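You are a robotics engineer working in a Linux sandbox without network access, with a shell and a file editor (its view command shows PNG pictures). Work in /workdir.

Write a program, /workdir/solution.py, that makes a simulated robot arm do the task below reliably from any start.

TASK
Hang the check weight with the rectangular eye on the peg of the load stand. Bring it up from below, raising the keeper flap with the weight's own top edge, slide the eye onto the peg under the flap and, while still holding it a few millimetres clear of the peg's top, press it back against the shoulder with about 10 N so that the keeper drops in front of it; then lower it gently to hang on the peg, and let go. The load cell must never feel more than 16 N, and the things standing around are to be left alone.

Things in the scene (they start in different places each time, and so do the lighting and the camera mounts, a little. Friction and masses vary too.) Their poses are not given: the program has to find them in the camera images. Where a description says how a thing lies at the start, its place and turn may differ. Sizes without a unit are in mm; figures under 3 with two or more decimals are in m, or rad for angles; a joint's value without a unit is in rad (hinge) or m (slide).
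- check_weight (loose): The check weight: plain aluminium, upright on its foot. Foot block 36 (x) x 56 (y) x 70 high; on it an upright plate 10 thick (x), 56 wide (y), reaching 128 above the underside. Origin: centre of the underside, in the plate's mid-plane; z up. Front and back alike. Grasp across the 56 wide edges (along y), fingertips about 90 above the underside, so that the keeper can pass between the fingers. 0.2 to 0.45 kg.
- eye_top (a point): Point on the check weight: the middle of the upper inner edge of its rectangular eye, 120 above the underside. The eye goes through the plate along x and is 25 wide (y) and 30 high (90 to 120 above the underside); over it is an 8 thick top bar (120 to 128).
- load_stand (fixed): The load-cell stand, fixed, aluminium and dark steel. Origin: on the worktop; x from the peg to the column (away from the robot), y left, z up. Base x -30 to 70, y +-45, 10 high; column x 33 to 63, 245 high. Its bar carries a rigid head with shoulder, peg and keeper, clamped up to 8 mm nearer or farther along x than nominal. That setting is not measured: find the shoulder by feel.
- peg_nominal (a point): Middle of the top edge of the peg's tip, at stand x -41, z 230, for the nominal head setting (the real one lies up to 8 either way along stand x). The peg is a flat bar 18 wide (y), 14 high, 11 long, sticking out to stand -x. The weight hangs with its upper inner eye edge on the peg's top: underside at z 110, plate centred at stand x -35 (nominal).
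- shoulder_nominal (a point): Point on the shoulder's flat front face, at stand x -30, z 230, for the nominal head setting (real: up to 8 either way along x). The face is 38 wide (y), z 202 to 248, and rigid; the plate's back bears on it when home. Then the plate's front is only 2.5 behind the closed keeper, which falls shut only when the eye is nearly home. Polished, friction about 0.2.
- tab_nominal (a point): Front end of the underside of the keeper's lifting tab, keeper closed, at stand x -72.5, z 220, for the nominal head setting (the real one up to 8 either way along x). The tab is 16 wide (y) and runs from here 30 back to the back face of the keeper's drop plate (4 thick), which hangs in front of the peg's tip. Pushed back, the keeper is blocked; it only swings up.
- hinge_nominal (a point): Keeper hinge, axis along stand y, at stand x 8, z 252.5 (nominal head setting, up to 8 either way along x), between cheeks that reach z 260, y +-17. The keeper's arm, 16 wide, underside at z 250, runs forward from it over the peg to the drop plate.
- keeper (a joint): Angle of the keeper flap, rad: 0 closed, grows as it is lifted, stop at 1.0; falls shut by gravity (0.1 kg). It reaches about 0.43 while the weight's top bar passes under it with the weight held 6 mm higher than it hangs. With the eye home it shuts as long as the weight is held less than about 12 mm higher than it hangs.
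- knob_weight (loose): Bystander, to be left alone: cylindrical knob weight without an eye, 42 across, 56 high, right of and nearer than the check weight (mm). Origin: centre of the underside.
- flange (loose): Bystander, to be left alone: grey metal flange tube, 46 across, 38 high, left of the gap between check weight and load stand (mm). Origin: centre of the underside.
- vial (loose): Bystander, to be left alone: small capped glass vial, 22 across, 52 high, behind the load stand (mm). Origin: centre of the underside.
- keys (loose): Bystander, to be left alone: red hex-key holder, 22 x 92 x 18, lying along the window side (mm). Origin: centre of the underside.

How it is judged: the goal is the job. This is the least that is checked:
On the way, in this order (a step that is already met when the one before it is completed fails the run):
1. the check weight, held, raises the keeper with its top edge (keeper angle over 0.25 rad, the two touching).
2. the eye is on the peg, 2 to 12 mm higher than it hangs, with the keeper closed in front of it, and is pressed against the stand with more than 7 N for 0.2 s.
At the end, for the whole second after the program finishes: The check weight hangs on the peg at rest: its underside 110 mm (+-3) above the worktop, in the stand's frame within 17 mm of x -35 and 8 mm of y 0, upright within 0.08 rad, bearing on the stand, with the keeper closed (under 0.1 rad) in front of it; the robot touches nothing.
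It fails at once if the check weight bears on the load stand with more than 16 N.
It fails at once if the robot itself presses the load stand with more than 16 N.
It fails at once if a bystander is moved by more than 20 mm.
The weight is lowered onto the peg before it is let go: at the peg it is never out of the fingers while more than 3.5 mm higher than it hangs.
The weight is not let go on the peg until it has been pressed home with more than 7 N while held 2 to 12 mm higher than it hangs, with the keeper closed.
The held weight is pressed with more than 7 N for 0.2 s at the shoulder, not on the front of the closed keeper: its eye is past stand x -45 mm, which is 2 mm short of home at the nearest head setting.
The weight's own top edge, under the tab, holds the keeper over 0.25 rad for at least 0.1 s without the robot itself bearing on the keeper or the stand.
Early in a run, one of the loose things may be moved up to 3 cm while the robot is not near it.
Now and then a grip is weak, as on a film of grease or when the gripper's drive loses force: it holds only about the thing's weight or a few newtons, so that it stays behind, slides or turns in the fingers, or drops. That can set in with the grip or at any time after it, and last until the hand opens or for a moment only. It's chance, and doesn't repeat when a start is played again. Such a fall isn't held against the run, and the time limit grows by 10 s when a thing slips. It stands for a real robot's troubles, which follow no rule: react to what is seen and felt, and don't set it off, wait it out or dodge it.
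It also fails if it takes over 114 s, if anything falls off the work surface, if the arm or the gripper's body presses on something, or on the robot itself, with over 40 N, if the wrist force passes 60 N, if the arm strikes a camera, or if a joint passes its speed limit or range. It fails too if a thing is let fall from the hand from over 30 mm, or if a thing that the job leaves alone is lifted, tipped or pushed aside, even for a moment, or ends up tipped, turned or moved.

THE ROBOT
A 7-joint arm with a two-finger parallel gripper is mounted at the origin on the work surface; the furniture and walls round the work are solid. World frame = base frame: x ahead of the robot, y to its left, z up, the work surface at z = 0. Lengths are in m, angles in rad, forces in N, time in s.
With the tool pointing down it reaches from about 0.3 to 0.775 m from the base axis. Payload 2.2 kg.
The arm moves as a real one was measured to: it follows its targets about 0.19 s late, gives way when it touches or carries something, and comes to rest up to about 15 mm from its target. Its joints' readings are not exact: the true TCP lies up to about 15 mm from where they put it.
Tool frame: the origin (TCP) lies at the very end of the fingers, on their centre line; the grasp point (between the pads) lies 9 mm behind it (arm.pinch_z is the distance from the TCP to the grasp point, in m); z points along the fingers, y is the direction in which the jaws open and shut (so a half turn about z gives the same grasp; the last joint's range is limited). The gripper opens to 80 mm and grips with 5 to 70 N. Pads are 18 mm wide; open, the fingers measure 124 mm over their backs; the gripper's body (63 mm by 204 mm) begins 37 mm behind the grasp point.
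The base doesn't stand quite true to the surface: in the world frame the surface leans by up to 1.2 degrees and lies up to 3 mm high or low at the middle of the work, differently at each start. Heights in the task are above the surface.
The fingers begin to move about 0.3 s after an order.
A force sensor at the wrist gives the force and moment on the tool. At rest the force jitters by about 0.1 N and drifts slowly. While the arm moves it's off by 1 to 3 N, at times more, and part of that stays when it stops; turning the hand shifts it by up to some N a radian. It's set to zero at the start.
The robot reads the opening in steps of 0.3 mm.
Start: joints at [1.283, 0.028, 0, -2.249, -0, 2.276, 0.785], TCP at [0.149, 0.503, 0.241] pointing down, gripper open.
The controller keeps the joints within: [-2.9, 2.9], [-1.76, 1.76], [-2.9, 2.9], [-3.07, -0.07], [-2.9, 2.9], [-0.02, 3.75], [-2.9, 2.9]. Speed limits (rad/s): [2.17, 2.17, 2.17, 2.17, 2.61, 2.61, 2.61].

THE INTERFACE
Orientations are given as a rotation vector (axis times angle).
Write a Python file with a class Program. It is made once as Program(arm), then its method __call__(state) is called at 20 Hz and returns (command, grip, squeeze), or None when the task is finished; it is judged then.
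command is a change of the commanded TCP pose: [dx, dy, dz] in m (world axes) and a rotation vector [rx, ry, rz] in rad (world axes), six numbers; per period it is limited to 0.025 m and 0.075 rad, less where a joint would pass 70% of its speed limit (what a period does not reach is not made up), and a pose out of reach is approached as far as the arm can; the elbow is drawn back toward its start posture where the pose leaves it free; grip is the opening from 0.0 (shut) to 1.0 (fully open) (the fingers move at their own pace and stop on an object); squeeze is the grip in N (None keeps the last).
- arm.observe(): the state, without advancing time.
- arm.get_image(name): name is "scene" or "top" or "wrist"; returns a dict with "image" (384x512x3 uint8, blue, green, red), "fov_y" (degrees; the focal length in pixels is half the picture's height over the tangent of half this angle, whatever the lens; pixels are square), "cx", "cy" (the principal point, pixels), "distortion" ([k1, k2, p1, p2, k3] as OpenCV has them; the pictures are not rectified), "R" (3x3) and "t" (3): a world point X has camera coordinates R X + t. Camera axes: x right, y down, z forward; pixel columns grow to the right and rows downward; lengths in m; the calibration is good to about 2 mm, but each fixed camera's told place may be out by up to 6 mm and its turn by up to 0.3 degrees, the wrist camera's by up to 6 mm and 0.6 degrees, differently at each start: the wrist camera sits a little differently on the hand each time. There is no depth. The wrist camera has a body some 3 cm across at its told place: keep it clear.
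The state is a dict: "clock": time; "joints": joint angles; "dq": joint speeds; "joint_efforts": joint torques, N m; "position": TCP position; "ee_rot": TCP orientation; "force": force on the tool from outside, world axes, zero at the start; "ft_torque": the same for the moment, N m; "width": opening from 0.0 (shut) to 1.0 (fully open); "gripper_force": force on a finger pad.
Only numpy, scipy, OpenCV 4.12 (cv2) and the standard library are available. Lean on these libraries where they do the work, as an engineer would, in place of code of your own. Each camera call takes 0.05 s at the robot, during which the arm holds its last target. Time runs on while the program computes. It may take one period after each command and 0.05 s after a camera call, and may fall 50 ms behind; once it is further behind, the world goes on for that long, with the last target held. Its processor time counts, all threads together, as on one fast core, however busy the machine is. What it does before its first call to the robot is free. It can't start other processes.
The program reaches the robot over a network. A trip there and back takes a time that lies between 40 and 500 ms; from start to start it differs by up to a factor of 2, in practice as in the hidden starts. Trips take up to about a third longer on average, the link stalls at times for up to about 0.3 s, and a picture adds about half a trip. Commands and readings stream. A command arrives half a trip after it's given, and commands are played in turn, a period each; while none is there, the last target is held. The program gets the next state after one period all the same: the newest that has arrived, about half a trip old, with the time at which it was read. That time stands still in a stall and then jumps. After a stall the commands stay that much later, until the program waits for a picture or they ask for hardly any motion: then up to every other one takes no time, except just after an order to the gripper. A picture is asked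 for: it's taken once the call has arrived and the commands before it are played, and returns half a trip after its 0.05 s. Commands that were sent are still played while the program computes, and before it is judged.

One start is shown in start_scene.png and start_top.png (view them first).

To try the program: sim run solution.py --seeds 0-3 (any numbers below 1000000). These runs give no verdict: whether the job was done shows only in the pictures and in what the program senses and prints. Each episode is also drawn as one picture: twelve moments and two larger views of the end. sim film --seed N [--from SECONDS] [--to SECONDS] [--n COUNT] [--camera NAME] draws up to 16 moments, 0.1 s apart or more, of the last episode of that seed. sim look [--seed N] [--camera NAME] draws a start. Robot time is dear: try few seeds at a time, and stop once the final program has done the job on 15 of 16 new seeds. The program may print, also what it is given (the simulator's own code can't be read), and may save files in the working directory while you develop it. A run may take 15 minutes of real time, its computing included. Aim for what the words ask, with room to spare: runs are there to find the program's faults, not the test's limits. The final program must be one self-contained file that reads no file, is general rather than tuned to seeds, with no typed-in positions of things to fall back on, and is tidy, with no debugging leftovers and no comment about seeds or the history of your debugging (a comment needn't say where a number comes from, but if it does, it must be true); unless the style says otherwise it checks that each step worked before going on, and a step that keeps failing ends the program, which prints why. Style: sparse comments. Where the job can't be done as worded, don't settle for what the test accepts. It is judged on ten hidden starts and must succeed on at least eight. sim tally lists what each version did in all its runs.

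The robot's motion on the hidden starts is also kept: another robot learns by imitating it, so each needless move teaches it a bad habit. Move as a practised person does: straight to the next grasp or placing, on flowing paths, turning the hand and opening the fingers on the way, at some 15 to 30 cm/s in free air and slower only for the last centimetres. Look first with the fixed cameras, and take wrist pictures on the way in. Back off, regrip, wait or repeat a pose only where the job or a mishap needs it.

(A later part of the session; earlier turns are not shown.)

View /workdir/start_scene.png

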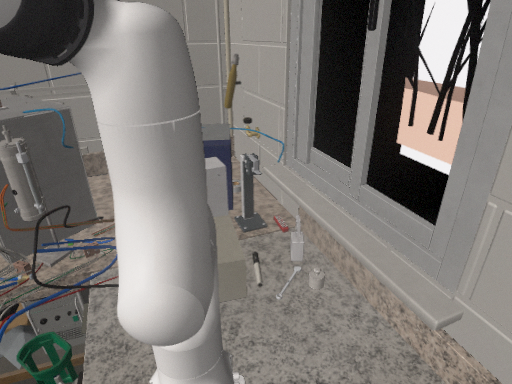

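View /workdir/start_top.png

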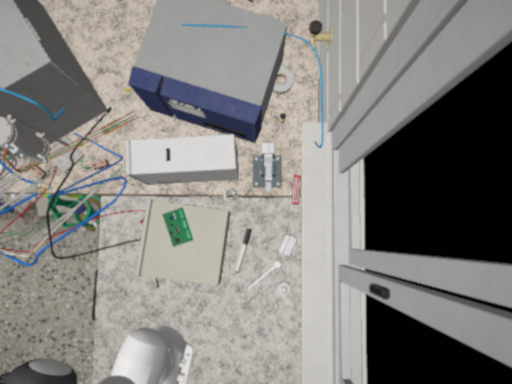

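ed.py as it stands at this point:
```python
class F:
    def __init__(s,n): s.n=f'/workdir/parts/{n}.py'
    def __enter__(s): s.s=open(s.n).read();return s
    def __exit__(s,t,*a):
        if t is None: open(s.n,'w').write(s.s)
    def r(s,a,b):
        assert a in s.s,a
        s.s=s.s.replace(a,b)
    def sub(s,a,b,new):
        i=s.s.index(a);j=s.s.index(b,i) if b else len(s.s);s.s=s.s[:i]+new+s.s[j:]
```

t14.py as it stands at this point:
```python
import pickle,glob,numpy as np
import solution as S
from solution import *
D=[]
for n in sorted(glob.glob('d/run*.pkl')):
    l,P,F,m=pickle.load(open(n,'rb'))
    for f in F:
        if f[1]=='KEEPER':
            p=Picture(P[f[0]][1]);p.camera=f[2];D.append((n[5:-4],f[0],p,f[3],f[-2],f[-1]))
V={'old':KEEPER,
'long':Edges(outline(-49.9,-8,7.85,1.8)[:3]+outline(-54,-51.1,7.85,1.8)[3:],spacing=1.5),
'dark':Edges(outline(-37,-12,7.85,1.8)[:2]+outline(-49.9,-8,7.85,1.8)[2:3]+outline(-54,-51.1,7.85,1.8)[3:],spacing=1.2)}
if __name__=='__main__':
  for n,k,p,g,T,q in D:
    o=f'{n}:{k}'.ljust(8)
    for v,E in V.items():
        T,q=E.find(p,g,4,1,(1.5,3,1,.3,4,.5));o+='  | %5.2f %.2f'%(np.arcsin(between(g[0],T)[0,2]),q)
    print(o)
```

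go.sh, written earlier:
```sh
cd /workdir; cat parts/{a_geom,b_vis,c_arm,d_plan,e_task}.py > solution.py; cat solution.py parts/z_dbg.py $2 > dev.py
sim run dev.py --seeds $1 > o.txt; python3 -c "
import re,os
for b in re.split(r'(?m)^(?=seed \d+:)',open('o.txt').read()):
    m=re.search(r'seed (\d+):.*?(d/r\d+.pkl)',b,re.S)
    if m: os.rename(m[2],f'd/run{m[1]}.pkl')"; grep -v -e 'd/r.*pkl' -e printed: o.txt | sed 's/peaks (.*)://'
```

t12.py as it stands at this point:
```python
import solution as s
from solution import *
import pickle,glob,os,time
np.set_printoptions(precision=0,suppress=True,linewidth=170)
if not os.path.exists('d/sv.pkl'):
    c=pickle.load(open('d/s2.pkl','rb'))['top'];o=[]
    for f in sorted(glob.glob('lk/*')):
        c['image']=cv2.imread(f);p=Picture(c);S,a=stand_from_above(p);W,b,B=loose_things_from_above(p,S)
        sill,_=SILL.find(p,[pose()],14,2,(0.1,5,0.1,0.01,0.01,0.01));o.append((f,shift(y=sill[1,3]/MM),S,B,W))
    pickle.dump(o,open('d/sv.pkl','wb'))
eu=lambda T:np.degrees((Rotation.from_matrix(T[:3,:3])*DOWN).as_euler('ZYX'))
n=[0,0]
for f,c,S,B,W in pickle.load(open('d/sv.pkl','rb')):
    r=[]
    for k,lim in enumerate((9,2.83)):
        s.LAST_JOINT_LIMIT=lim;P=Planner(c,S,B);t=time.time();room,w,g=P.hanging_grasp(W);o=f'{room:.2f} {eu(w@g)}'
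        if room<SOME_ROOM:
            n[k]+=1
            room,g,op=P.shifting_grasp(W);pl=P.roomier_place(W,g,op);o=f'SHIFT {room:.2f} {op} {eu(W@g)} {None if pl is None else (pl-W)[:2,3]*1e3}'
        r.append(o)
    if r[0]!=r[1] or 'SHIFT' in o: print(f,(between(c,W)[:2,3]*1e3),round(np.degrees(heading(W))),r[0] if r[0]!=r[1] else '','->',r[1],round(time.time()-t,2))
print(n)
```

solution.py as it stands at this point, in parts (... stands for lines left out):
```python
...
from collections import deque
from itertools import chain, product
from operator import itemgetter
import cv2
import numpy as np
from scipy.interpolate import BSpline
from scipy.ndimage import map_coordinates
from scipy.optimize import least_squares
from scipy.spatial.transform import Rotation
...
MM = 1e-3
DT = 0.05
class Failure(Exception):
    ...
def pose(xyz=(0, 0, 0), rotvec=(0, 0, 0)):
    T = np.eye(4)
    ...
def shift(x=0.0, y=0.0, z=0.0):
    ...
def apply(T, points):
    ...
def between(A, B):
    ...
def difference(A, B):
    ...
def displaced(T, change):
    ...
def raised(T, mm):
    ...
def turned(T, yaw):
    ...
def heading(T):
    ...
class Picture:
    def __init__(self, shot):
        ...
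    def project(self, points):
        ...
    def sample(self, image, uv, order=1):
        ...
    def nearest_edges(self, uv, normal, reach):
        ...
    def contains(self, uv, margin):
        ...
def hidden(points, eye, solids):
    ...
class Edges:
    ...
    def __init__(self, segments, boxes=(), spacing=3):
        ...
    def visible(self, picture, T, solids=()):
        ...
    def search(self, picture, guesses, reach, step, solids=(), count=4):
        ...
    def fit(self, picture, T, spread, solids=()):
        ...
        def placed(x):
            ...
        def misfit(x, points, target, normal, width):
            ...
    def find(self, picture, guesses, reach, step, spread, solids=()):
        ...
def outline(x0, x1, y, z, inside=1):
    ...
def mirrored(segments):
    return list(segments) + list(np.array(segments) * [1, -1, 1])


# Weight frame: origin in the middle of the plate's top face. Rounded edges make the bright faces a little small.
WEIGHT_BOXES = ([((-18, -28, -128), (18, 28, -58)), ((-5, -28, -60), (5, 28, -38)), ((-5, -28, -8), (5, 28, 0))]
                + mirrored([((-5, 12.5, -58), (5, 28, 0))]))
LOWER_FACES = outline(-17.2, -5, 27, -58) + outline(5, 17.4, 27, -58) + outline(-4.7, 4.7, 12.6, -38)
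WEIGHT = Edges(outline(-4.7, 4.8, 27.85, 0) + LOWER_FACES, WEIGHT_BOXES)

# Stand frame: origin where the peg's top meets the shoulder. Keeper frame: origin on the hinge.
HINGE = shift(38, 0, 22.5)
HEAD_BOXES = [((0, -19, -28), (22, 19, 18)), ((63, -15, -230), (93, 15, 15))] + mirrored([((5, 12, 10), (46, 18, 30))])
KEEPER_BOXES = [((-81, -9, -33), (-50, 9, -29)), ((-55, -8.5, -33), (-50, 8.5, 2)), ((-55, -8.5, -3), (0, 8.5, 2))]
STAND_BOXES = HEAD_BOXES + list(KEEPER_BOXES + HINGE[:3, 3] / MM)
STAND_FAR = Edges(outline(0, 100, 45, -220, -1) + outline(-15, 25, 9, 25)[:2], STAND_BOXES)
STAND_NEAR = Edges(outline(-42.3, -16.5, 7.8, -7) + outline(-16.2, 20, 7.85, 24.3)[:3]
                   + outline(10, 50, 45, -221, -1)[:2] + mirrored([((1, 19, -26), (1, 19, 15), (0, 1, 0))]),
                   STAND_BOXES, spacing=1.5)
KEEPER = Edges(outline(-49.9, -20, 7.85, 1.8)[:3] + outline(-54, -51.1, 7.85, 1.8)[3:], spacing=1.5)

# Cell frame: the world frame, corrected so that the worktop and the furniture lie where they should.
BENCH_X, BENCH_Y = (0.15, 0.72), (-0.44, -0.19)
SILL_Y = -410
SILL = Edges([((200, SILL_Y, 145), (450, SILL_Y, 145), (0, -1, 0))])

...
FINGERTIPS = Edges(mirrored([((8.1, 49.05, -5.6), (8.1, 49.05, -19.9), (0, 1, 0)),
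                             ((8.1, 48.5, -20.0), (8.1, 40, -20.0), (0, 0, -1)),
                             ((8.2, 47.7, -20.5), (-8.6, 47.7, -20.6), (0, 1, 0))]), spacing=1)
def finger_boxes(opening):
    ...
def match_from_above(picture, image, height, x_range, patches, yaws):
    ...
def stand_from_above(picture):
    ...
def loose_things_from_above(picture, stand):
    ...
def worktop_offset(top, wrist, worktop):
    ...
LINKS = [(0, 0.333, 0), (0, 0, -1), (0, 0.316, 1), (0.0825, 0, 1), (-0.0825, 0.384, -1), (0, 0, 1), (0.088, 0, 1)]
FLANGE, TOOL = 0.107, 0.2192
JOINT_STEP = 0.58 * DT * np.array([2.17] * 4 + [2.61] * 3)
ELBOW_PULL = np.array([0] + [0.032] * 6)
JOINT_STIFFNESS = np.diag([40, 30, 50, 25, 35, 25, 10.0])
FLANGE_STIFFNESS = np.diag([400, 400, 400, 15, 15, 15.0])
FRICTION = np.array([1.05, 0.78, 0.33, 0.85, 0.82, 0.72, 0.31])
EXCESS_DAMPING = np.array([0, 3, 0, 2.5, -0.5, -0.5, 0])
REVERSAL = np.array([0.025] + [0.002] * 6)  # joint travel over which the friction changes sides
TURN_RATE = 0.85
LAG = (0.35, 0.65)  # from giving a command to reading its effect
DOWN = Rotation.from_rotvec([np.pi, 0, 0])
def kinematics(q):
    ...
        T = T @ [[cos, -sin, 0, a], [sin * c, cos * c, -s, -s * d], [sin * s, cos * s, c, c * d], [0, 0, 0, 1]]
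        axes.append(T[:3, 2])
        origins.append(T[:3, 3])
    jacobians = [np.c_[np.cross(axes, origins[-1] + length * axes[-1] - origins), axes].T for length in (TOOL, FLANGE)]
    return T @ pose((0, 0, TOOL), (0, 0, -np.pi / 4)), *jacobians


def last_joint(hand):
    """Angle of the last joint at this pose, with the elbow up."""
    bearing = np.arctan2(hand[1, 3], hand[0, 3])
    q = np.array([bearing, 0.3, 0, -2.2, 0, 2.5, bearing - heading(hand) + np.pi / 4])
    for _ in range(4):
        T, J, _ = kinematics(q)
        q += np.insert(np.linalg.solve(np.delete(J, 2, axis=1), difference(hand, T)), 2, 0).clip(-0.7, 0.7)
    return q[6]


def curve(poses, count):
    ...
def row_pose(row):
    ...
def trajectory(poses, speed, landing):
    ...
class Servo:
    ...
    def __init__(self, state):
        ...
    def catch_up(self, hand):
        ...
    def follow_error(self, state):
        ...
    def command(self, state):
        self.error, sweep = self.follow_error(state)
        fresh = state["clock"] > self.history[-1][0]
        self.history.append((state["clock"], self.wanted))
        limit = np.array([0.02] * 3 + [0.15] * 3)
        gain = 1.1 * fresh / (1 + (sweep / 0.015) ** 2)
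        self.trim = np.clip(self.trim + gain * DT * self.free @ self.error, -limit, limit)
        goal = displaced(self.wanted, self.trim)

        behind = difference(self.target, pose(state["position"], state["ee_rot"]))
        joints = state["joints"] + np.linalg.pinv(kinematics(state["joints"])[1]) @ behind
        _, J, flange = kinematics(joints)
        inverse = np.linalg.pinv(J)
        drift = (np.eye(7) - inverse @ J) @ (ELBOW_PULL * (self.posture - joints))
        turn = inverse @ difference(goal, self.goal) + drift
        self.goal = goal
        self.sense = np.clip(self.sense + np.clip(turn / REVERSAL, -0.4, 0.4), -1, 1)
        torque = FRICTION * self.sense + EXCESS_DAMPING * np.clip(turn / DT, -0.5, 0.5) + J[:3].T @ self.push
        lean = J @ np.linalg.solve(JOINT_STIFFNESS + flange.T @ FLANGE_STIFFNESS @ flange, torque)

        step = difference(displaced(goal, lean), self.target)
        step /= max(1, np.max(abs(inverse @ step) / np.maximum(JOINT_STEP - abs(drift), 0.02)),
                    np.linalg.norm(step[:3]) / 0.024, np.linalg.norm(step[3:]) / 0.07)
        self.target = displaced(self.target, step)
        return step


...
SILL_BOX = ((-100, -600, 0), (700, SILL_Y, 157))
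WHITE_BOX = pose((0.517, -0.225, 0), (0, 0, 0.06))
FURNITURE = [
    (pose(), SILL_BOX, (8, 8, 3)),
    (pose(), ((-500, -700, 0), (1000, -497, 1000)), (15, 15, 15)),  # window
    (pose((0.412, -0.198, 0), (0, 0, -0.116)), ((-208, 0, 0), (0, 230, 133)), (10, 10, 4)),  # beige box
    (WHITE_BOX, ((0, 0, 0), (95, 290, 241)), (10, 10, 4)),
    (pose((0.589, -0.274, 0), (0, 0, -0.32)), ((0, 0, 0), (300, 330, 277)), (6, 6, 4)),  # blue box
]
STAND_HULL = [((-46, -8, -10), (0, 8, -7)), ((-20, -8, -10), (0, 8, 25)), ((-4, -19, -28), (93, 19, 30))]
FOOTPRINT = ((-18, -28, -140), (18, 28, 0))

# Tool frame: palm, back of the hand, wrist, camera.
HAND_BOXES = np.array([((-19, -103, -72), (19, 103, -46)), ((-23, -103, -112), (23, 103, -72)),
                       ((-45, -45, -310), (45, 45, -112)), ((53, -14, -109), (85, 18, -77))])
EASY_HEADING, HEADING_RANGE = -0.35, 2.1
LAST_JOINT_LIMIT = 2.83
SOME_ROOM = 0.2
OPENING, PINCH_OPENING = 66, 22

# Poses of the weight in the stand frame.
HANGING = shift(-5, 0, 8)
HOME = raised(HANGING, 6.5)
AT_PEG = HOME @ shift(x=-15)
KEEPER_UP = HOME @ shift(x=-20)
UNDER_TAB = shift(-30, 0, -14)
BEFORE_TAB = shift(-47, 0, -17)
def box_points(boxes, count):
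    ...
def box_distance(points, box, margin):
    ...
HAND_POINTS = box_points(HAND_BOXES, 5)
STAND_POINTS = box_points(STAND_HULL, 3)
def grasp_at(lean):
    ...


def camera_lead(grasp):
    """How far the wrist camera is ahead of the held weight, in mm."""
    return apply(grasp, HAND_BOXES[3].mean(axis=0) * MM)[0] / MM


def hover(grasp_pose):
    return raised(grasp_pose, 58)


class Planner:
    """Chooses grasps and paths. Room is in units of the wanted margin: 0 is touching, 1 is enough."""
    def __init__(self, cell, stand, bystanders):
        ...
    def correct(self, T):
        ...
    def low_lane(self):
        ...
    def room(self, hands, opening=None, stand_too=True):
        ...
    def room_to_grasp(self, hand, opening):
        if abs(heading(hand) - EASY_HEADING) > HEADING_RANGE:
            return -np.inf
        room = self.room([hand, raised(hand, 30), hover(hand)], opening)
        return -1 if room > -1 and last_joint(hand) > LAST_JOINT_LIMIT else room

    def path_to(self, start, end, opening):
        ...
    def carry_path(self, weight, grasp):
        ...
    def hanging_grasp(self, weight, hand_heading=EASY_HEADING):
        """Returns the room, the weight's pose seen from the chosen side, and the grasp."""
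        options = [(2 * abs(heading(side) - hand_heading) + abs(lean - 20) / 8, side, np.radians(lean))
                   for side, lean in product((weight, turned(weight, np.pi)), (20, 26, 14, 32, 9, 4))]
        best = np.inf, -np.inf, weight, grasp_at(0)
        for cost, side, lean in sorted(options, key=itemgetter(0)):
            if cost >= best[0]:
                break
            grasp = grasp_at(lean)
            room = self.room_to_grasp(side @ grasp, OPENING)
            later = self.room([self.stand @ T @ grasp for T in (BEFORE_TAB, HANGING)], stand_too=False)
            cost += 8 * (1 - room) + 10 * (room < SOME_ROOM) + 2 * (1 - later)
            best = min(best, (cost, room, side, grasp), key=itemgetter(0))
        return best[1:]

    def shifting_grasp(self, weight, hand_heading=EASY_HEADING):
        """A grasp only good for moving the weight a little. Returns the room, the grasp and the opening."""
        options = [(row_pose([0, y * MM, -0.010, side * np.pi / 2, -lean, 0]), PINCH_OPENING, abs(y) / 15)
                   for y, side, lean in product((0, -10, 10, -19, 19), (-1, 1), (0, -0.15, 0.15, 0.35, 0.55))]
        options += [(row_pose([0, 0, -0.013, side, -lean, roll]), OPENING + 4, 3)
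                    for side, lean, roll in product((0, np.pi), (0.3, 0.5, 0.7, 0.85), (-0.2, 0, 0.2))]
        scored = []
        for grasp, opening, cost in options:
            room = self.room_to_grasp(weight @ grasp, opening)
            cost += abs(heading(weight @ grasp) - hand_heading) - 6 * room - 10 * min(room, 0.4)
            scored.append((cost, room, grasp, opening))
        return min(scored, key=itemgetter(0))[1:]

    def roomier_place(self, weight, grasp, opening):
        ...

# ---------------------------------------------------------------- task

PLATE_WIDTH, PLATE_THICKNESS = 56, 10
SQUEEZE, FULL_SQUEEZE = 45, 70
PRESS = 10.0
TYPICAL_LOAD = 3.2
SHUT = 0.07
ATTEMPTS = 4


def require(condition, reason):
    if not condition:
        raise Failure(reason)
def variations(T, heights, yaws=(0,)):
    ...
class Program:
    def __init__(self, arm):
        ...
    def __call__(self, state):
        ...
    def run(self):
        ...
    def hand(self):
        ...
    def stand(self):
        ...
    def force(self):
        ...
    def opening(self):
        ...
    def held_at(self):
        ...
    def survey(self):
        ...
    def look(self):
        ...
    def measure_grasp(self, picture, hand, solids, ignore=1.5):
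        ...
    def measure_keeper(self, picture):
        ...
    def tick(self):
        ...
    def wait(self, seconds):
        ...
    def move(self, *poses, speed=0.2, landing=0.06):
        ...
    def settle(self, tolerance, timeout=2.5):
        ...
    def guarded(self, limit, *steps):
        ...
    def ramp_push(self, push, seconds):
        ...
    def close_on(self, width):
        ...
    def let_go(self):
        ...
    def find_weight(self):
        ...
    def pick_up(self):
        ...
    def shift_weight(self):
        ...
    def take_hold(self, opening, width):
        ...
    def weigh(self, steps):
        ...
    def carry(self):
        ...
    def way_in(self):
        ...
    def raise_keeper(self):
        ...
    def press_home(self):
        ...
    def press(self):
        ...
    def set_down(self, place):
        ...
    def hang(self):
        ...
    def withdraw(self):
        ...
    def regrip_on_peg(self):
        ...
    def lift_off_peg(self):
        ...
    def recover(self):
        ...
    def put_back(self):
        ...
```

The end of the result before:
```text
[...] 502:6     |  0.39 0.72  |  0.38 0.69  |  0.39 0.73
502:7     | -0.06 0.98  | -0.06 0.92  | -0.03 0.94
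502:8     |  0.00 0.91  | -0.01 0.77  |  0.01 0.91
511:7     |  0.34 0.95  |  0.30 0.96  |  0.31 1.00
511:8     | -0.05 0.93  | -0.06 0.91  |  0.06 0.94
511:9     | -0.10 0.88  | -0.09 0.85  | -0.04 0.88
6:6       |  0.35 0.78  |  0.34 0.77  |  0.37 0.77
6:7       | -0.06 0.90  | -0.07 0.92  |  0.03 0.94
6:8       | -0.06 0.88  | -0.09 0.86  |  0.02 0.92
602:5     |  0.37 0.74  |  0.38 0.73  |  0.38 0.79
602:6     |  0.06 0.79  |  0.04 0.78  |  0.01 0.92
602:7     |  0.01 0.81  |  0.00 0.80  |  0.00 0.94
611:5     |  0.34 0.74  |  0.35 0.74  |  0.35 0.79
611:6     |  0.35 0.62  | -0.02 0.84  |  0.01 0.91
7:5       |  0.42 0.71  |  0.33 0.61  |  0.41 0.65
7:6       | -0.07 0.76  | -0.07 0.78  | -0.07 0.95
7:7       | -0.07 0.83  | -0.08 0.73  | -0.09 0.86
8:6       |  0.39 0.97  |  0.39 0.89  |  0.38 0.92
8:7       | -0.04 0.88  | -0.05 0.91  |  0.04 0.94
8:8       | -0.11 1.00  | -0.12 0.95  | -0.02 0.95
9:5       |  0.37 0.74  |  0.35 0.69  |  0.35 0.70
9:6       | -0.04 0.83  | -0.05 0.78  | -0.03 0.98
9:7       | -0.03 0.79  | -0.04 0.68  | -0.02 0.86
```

```bash
cd /workdir && cat > p5.py <<'E'
from ed import F
with F('b_vis') as f:
    f.r('''KEEPER = Edges(outline(-49.9, -20, 7.85, 1.8)[:3] + outline(-54, -51.1, 7.85, 1.8)[3:], spacing=1.5)''',
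'''KEEPER = Edges(outline(-37, -12, 7.85, 1.8)[:2] + outline(-51.1, -49.9, 7.85, 1.8, -1)[2:], spacing=1.2)''')
with F('e_task') as f:
    f.r('SHUT = 0.07','SHUT = 0.15  # about half the angle at which the keeper rides on the weight')
with F('c_arm') as f:
    f.r('''def last_joint(hand):
    """Angle of the last joint at this pose, with the elbow up."""''','''def wrist_joints(hand):
    """Angles of the last three joints at this pose, with the elbow up."""''')
    f.r('return q[6]','return q[4:]')
    f.r('''        self.trim = np.clip(self.trim + gain * DT * self.free @ self.error, -limit, limit)
''','''        trim = self.trim + gain * DT * self.free @ self.error
        self.trim = np.clip(trim, -limit, limit)
        if np.linalg.norm(state["force"] + self.push) < 3:  # nothing holds the arm back: motion was lost
            self.target = displaced(self.target, self.trim - trim)
''')
with F('d_plan') as f:
    f.r('''return -1 if room > -1 and last_joint(hand) > LAST_JOINT_LIMIT else room''','''return -1 if room > -1 and strains_wrist(hand) else room''')
    f.r('LAST_JOINT_LIMIT = 2.83\n','')
    f.r('''def hover(''','''def strains_wrist(hand):
    """Whether the last joint is at its limit, or the wrist so straight that the shoulder would spin."""
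    twist, bend, last = wrist_joints(hand)
    return last > 2.83 or (bend > 3.05 and abs(twist) < 0.7)


def hover(''')
E
python3 p5.py;cat parts/{a_geom,b_vis,c_arm,d_plan,e_task}.py > solution.py
python3 -c "
from solution import *
np.set_printoptions(precision=2,suppress=True)
for h in (0,-10,-25,-40,-60):
  print(h,[wrist_joints(row_pose([.426,-.316,.117,np.radians(h),-np.radians(l),0])) for l in (14,20,26,32,40)])"
sed -i 's/s.LAST_JOINT_LIMIT=lim;/s.strains_wrist=strains_wrist if k else (lambda h:wrist_joints(h)[2]>2.83);/; s/ or .SHIFT. in o: print/: print/' t12.py; python3 t12.py; python3 t14.py | awk '{print $3,$4}' | sort -n | awk '{printf "%s/%s ",$1,$2}'
```

```text
0 [array([ 0.47,  2.82, -0.27]), array([ 0.82,  2.87, -0.59]), array([ 1.18,  2.88, -0.92]), array([ 1.43,  2.8 , -1.21]), array([ 1.57,  2.73, -1.41])]
-10 [array([ 0.4 ,  2.87, -0.04]), array([ 0.8 ,  2.95, -0.38]), array([ 1.14,  2.98, -0.71]), array([ 1.55,  2.91, -1.19]), array([ 2.06,  2.85, -1.73])]
-25 [array([0.22, 2.93, 0.39]), array([0.6 , 3.06, 0.07]), array([ 1.72,  3.14, -0.9 ]), array([-0.18,  3.58,  0.72]), array([-0.26,  3.7 ,  0.8 ])]
-40 [array([-0.07,  2.95,  0.9 ]), array([-0.25,  3.11,  1.05]), array([0.08, 3.27, 0.64]), array([0.12, 3.46, 0.75]), array([0.1 , 3.69, 0.8 ])]
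-60 [array([-0.37,  2.89,  1.53]), array([-0.78,  2.98,  1.88]), array([-1.14,  3.  ,  2.23]), array([-1.87,  2.95,  3.01]), array([-2.56,  2.91,  3.72])]
lk/2023.png [ 418. -333.] 0 SHIFT 1.00 70 [  0. -29. -11.] [0. 0.] -> SHIFT 1.00 70 [  0. -29. -11.] [-30.   0.] 0.23
lk/2029.png [ 382. -297.] 135 1.00 [-45. -20.   0.] -> 1.00 [-45. -14.   0.] 0.01
lk/2046.png [ 416. -322.] 162 SHIFT 0.51 70 [-18. -40. -11.] [-15.  15.] -> SHIFT 0.08 22 [ 72. -20.   0.] [-30.  30.] 0.18
lk/2051.png [ 432. -297.] 153 1.00 [-27. -20.   0.] -> 1.00 [-27. -26.   0.] 0.0
lk/2061.png [ 406. -286.] 63 SHIFT 1.00 22 [-27. -32.  -0.] [-15. -15.] -> SHIFT 1.00 22 [-27. -20.   0.] [0. 0.] 0.16
lk/2074.png [ 430. -303.] 81 SHIFT 0.95 22 [ -9. -32.  -0.] [-15.   0.] -> SHIFT 0.95 22 [ -9. -32.  -0.] [-15.  15.] 0.35
[18, 18]
-0.08/0.91 -0.08/0.97 -0.07/0.95 -0.07/0.98 -0.05/0.91 -0.05/0.94 -0.05/0.94 -0.04/0.86 -0.04/0.88 -0.04/0.88 -0.04/0.88 -0.04/0.94 -0.04/0.94 -0.03/0.86 -0.03/0.91 -0.03/0.92 -0.03/0.92 -0.03/0.94 -0.03/0.94 -0.03/0.94 -0.03/0.94 -0.03/0.94 -0.03/0.95 -0.03/0.98 -0.03/0.98 -0.03/0.98 -0.03/0.98 -0.02/0.85 -0.02/0.85 -0.02/0.86 -0.02/0.88 -0.02/0.88 -0.02/0.91 -0.02/0.94 -0.02/0.95 -0.02/0.95 -0.02/0.97 -0.02/0.97 -0.02/0.97 -0.02/0.98 -0.01/0.85 -0.01/0.98 -0.01/0.98 -0.00/0.88 -0.00/0.94 0.00/0.86 0.00/0.94 0.00/0.97 0.00/0.97 0.00/0.97 0.01/0.91 0.01/0.91 0.01/0.92 0.01/0.94 0.01/0.94 0.01/0.98 0.01/0.98 0.02/0.91 0.02/0.92 0.03/0.91 0.03/0.91 0.03/0.92 0.03/0.94 0.03/0.94 0.04/0.89 0.04/0.94 0.04/0.95 0.04/0.95 0.05/0.91 0.05/0.94 0.05/0.94 0.06/0.94 0.08/0.92 0.31/1.00 0.33/0.74 0.33/0.74 0.33/1.00 0.33/1.00 0.34/0.79 0.34/0.80 0.34/1.00 0.34/1.00 0.35/0.70 0.35/0.73 0.35/0.79 0.35/1.00 0.36/0.71 0.36/0.76 0.36/0.80 0.37/0.71 0.37/0.76 0.37/0.77 0.37/0.77 0.37/0.80 0.37/0.80 0.38/0.71 0.38/0.76 0.38/0.79 0.38/0.80 0.38/0.92 0.39/0.68 0.39/0.73 0.39/0.76 0.39/0.77 0.40/0.71 0.40/0.76 0.41/0.65 0.41/0.77 0.42/0.76 0.43/0.77
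```

```bash
cd /workdir && cat > p6.py <<'E'
from ed import F
with F('c_arm') as f:
    f.r('''def wrist_joints(hand):
    """Angles of the last three joints at this pose, with the elbow up."""''','''def last_joint(hand):
    """Angle of the last joint at this pose, with the elbow up."""''')
    f.r('return q[4:]','return q[6]')
with F('d_plan') as f:
    f.r('strains_wrist(hand) else','last_joint(hand) > LAST_JOINT_LIMIT else')
    f.r('SOME_ROOM = 0.2','LAST_JOINT_LIMIT = 2.83\nSOME_ROOM = 0.2')
    f.sub('def strains_wrist','def hover(','''def straight_wrist_cost(hand):
    """A hand that leans far back along the forearm brings the wrist near its singular pose."""
    along, across, _ = pose(rotvec=(0, 0, -np.arctan2(hand[1, 3], hand[0, 3])))[:3] @ hand[:, 2]
    return 20 * max(along - 0.25 - abs(across) / 2, 0)


''')
    f.r('''            cost += 8 * (1 - room) + 10 * (room < SOME_ROOM) + 2 * (1 - later)''','''            cost += 8 * (1 - room) + 10 * (room < SOME_ROOM) + 2 * (1 - later) + straight_wrist_cost(side @ grasp)''')
    f.r('scored.append((cost, room,','scored.append((cost + straight_wrist_cost(weight @ grasp) / 2, room,')
E
python3 p6.py;cat parts/{a_geom,b_vis,c_arm,d_plan,e_task}.py > solution.py
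sed -i 's/s.strains_wrist=strains_wrist if k else (lambda h:wrist_joints(h)\[2\]>2.83);/s.straight_wrist_cost=straight_wrist_cost if k else (lambda h:0);/' t12.py; python3 t12.py; awk 'length>120' solution.py; bash go.sh 605,611
```

```text
lk/2013.png [ 372. -324.] 126 1.00 [-54. -20.   0.] -> 1.00 [-54. -14.   0.] 0.01
lk/2014.png [ 388. -314.] 126 1.00 [-54. -20.   0.] -> 1.00 [-54. -14.   0.] 0.01
lk/2017.png [ 400. -326.] 126 1.00 [-54. -20.   0.] -> 1.00 [-54. -14.   0.] 0.01
lk/2029.png [ 382. -297.] 135 1.00 [-45. -20.   0.] -> 1.00 [-45. -14.   0.] 0.01
lk/2032.png [ 352. -314.] 126 1.00 [-54. -20.   0.] -> 1.00 [-54. -14.   0.] 0.01
lk/2049.png [ 320. -326.] 135 1.00 [-45. -20.   0.] -> 1.00 [-45. -14.   0.] 0.01
lk/2050.png [ 352. -295.] 135 1.00 [-45. -20.   0.] -> 1.00 [-45. -14.   0.] 0.01
lk/2061.png [ 406. -286.] 63 SHIFT 1.00 22 [-27. -32.  -0.] [-15. -15.] -> SHIFT 1.00 22 [-27. -20.   0.] [0. 0.] 0.17
lk/2076.png [ 424. -295.] 162 SHIFT 1.00 70 [-18. -40.   0.] [-15.   0.] -> SHIFT 1.00 70 [-18. -40.  11.] [-15.   0.] 0.11
lk/2077.png [ 388. -309.] 153 1.00 [-27. -20.   0.] -> 1.00 [-27. -14.   0.] 0.01
[18, 18]
seed 605: ran (32.07 s, 0.97 s of it while the program computed)
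   {'wrist_N': 10.39, 'joint_speed': 0.69}
    lean 9 dgrasp [-0.  -0.2 -1.2] load 3.5
    keeper 0.39 [-24.6  -0.   15.3] [ 0.3  0.3 -0.8]
    keeper -0.03 [-4.9 -0.  14.8] [-10.1   0.8   1.7]
    released [-6.  -0.9  6.9] [-0.7  1.2  4.6]
    keeper -0.01 [-64.    1.   33.1] [0.2 0.3 3.9]
    The weight hangs on the peg behind the closed keeper.
seed 611: ran (29.92 s, 0.9 s of it while the program computed)
   {'wrist_N': 10.19, 'joint_speed': 0.38}
    lean 4 dgrasp [-0.8 -0.1  0.2] load 3.3
    keeper 0.31 [-23.8   2.5  12.2] [-0.1 -0.1 -0.3]
    keeper 0.01 [-4.7 -1.  15.1] [-9.6 -0.1  1.1]
    released [-5.7  2.3  7.5] [0.2 1.  3.8]
    keeper 0.04 [-72.2  -1.5  35.1] [0.1 0.1 3.9]
    The weight hangs on the peg behind the closed keeper.
seed 605 drawn, picture: /workdir/pics/film_127_605.png
seed 611 drawn, picture: /workdir/pics/film_127_611.png
2 run
```

```bash
cd /workdir && md5sum solution.py && sim run solution.py --seeds 700-715 > final3.txt; grep -v -e printed: -e drawn final3.txt | sed 's/peaks (.*)://'; python3 -c "
import cv2,numpy as np,re
ims=[];top=[]
for s,f in re.findall(r'seed (\d+) drawn, picture: (\S+)',open('final3.txt').read()):
    a=cv2.imread(f);i=cv2.resize(a[675:,:600],(480,360));cv2.putText(i,s,(400,25),0,.8,(0,255,255),2);ims.append(i)
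cv2.imwrite('v.png',np.vstack([np.hstack(ims[i:i+4]) for i in range(0,16,4)]))"
```

View /workdir/v.png

```text
046c538bc3568434d17811b62a2066f8  solution.py
seed 700: ran (27.09 s, 0.82 s of it while the program computed)
   {'wrist_N': 10.03, 'joint_speed': 0.53}
    The weight hangs on the peg behind the closed keeper.
seed 701: ran (28.5 s, 0.82 s of it while the program computed)
   {'wrist_N': 9.59, 'joint_speed': 0.5}
    The weight hangs on the peg behind the closed keeper.
seed 702: ran (39.47 s, 0.97 s of it while the program computed)
   {'wrist_N': 10.11, 'joint_speed': 0.34}
    The weight hangs on the peg behind the closed keeper.
seed 703: ran (42.23 s, 0.92 s of it while the program computed)
   {'wrist_N': 10.11, 'joint_speed': 0.52}
    The weight hangs on the peg behind the closed keeper.
seed 704: ran (42.18 s, 1.13 s of it while the program computed)
   {'wrist_N': 10.53, 'joint_speed': 0.49}
    The weight hangs on the peg behind the closed keeper.
seed 705: ran (33.74 s, 0.92 s of it while the program computed)
   {'wrist_N': 9.39, 'joint_speed': 0.41}
    Attempt 1: the weight slipped out of the fingers.
    The weight hangs on the peg behind the closed keeper.
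seed 706: ran (28.07 s, 0.82 s of it while the program computed)
   {'wrist_N': 10.46, 'joint_speed': 0.52}
    The weight hangs on the peg behind the closed keeper.
seed 707: ran (26.18 s, 0.8 s of it while the program computed)
   {'wrist_N': 10.32, 'joint_speed': 0.28}
    The weight hangs on the peg behind the closed keeper.
seed 708: ran (26.97 s, 0.79 s of it while the program computed)
   {'wrist_N': 9.4, 'joint_speed': 0.41}
    The weight hangs on the peg behind the closed keeper.
seed 709: ran (29.89 s, 0.79 s of it while the program computed)
   {'wrist_N': 10.65, 'joint_speed': 0.52}
    The weight hangs on the peg behind the closed keeper.
seed 710: ran (41.23 s, 1.02 s of it while the program computed)
   {'wrist_N': 10.0, 'joint_speed': 0.45}
    The weight hangs on the peg behind the closed keeper.
seed 711: ran (38.72 s, 0.92 s of it while the program computed)
   {'wrist_N': 10.44, 'joint_speed': 0.63}
    The weight hangs on the peg behind the closed keeper.
seed 712: ran (37.22 s, 0.92 s of it while the program computed)
   {'wrist_N': 10.13, 'joint_speed': 0.36}
    The weight hangs on the peg behind the closed keeper.
seed 713: ran (27.86 s, 0.8 s of it while the program computed)
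   {'wrist_N': 10.31, 'joint_speed': 0.34}
    The weight hangs on the peg behind the closed keeper.
seed 714: ran (28.34 s, 0.81 s of it while the program computed)
   {'wrist_N': 10.66, 'joint_speed': 0.28}
    The weight hangs on the peg behind the closed keeper.
seed 715: ran (28.89 s, 0.85 s of it while the program computed)
   {'wrist_N': 11.15, 'joint_speed': 0.48}
    The weight hangs on the peg behind the closed keeper.
16 run
```

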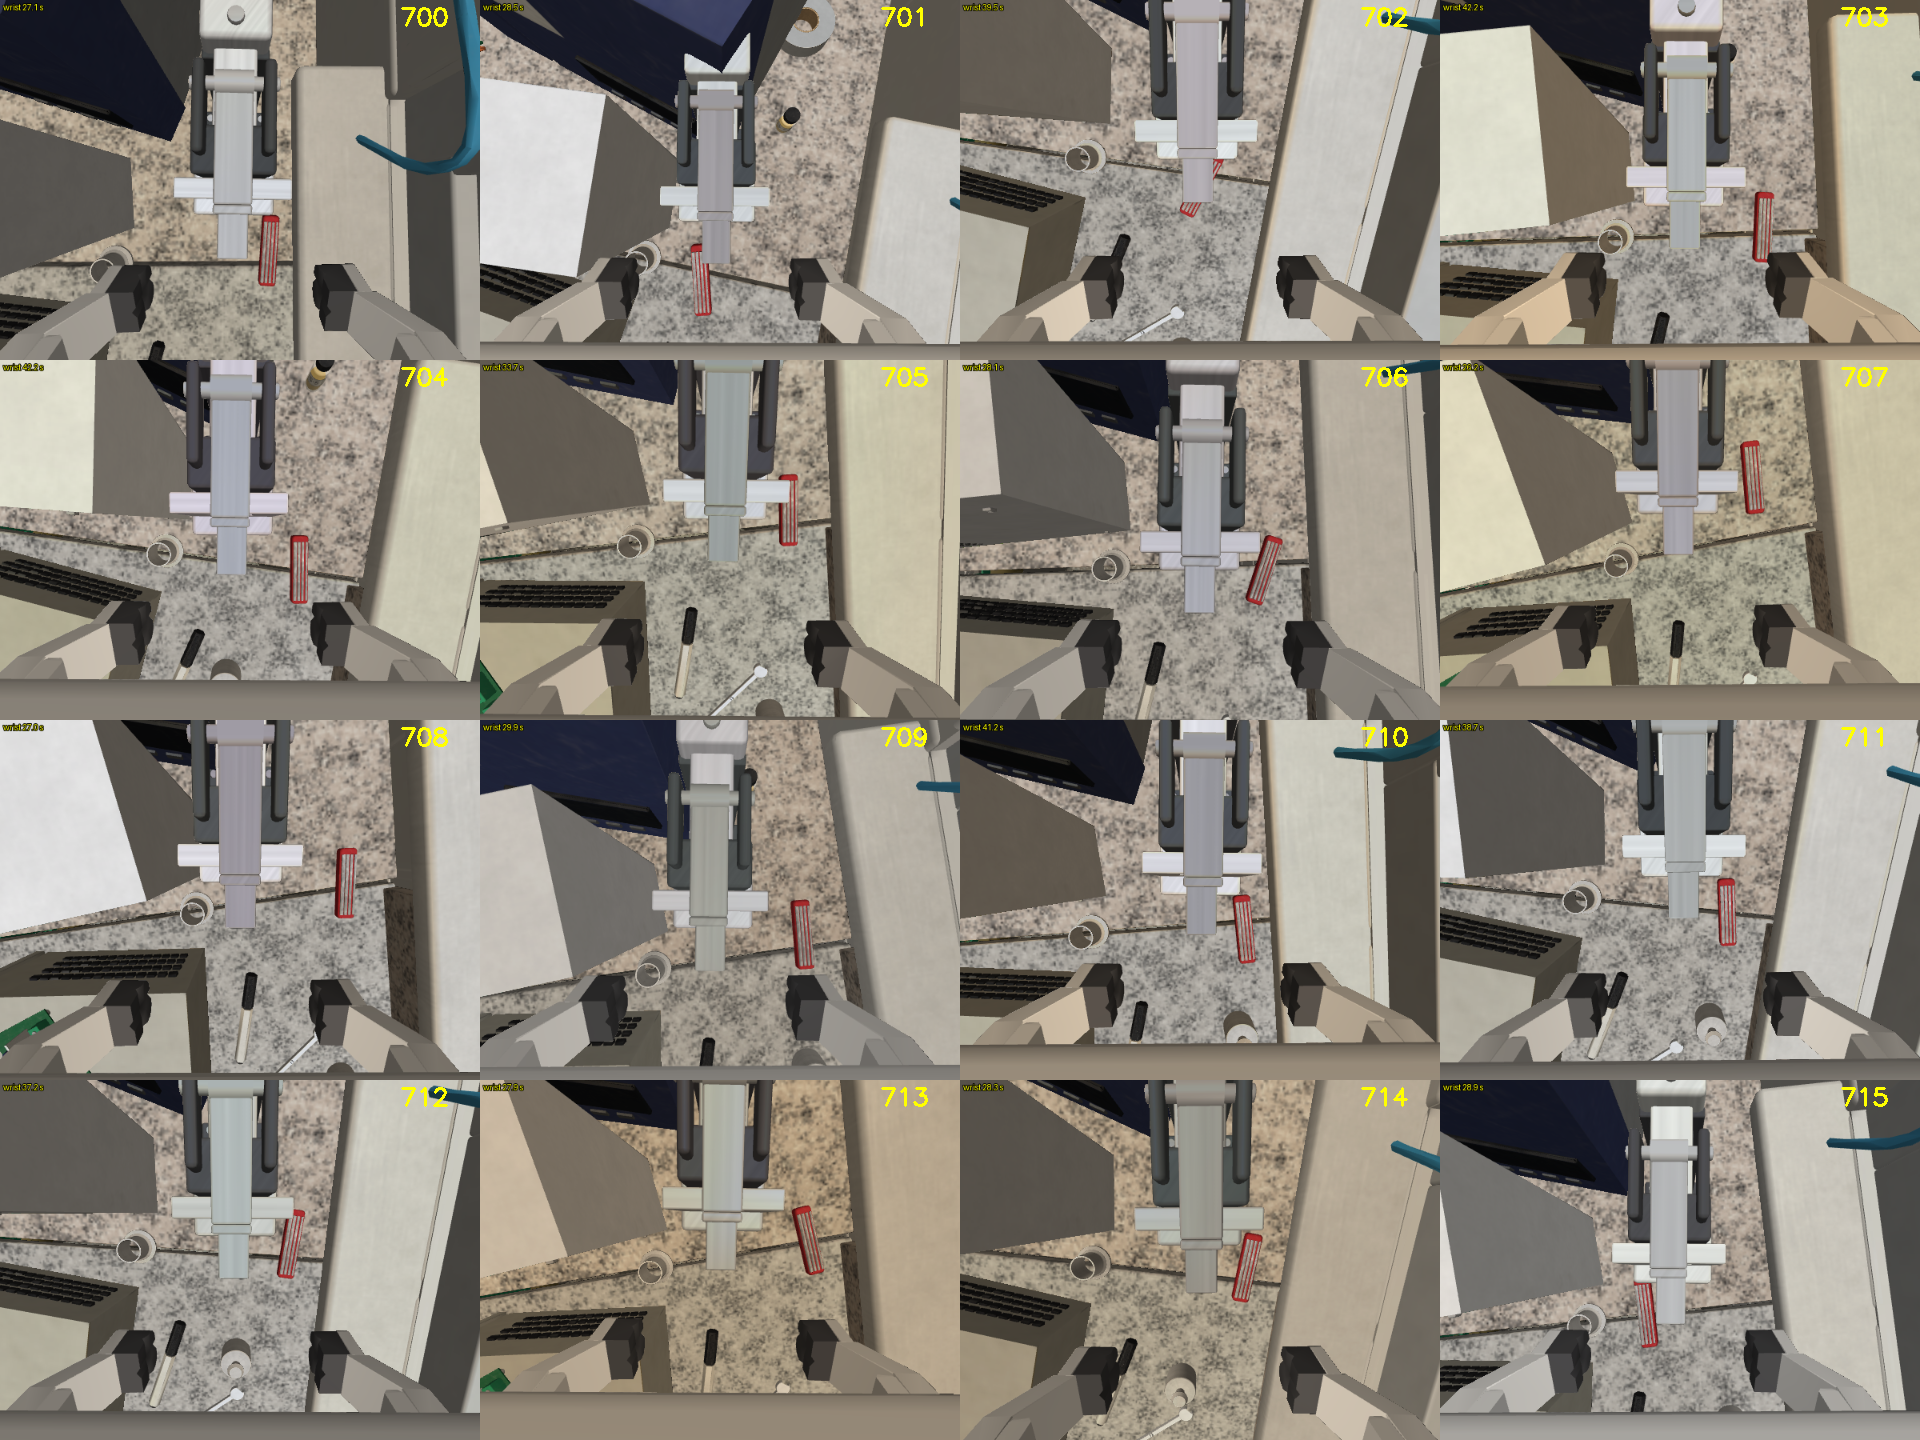

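```bash
cd /workdir && cp $(sim film --seed 705 --from 8 --to 23 --n 16 --camera wrist | awk '{print $2}') v.png; md5sum solution.py; wc -l solution.py; grep -n -e 'print(' -e 'open(' -i -e seed solution.py; python3 -c "
import re,collections
s=open('solution.py').read();c=collections.Counter(re.findall(r'\w+',s))
print([n for n in set(re.findall(r'def (\w+)',s)+re.findall(r'\b[A-Z_]{3,}\b',s)) if c[n]<2])"; sim tally | tail -4
```

View /workdir/v.png

```text
046c538bc3568434d17811b62a2066f8  solution.py
1036 solution.py
650:            print(f"Stopped: {failure}.")
671:                print(f"Attempt {attempt}: {failure}.")
678:        print("The weight hangs on the peg behind the closed keeper.")
966:            print(f"While lowering: {failure}.")
1007:                print(f"While putting it down: {failure}.")
['BORDER_REPLICATE', '__call__']
version 33, solution.py: 16 runs, on seeds 600-615; peak wrist force 12 N, highest fall 0 mm, largest shift of a thing to be left alone 1 mm
version 34, dev.py: 3 runs, on seeds 602,605,611; peak wrist force 10 N, highest fall 0 mm, largest shift of a thing to be left alone 1 mm
version 35, dev.py: 2 runs, on seeds 605,611; peak wrist force 10 N, highest fall 0 mm, largest shift of a thing to be left alone 1 mm
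version 36, solution.py as it stands: 16 runs, on seeds 700-715; peak wrist force 11 N, highest fall 0 mm, largest shift of a thing to be left alone 1 mm
```

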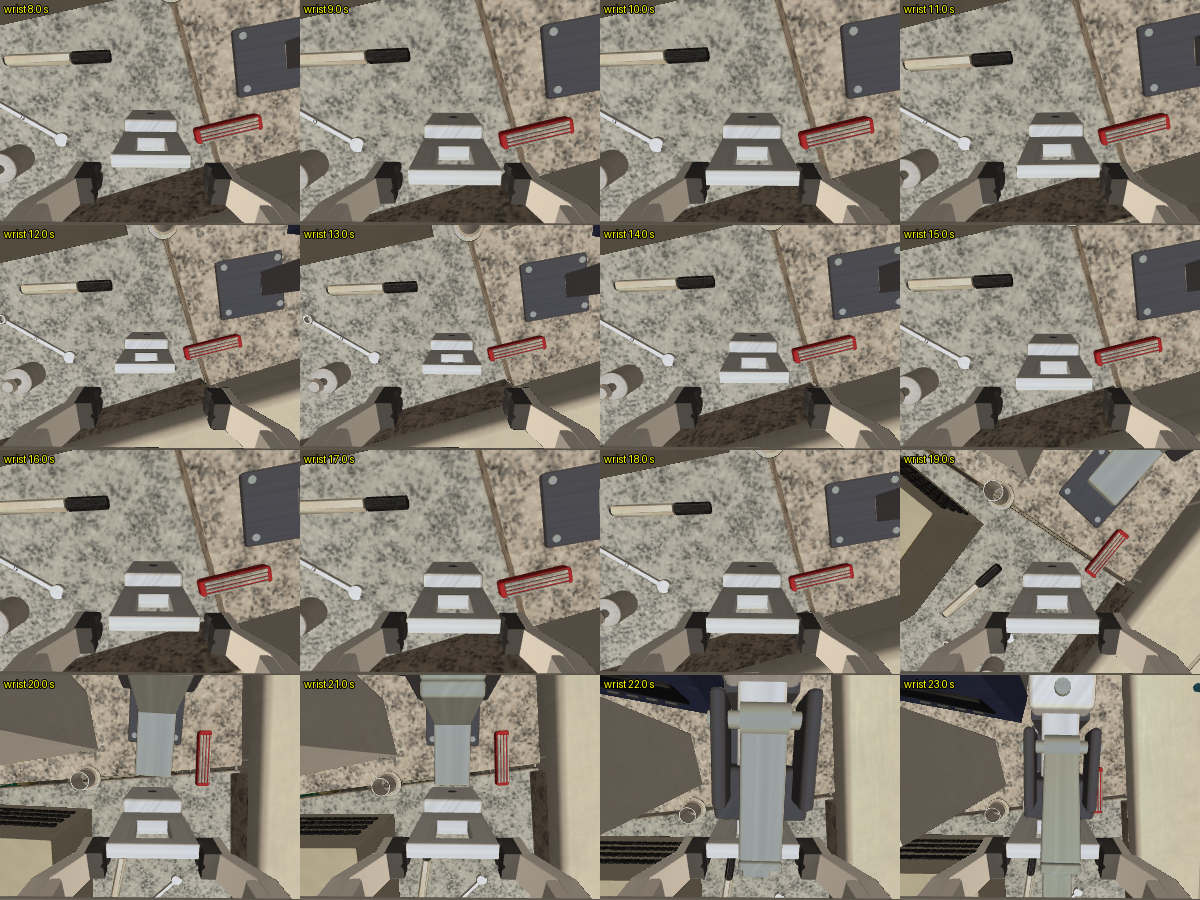

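```bash
cd /workdir && sim tally | sed 's/largest shift of a thing to be left alone/shift/'
```

```text
versions 1-24: 68 runs
version 25, dev.py: 1 runs, on seeds 23; peak wrist force 10 N, highest fall 0 mm, shift 0 mm
version 26, dev.py: 10 runs, on seeds 100-109; peak wrist force 11 N, highest fall 0 mm, shift 0 mm
version 27, dev.py: 5 runs, on seeds 0-1,24,106,109; peak wrist force 11 N, highest fall 0 mm, shift 0 mm
version 28, solution.py: 16 runs, on seeds 500-515; peak wrist force 12 N, highest fall 0 mm, shift 1 mm
version 29, dev.py: 2 runs, on seeds 502,511; peak wrist force 4 N, highest fall 0 mm, shift 0 mm
version 30, dev.py: 2 runs, on seeds 502,511; peak wrist force 10 N, highest fall 0 mm, shift 0 mm
version 31, dev.py: 1 runs, on seeds 511; peak wrist force 10 N, highest fall 0 mm, shift 0 mm
version 32, dev.py: 1 runs, on seeds 511; peak wrist force 10 N, highest fall 0 mm, shift 0 mm
version 33, solution.py: 16 runs, on seeds 600-615; peak wrist force 12 N, highest fall 0 mm, shift 1 mm
version 34, dev.py: 3 runs, on seeds 602,605,611; peak wrist force 10 N, highest fall 0 mm, shift 1 mm
version 35, dev.py: 2 runs, on seeds 605,611; peak wrist force 10 N, highest fall 0 mm, shift 1 mm
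version 36, solution.py as it stands: 16 runs, on seeds 700-715; peak wrist force 11 N, highest fall 0 mm, shift 1 mm
```

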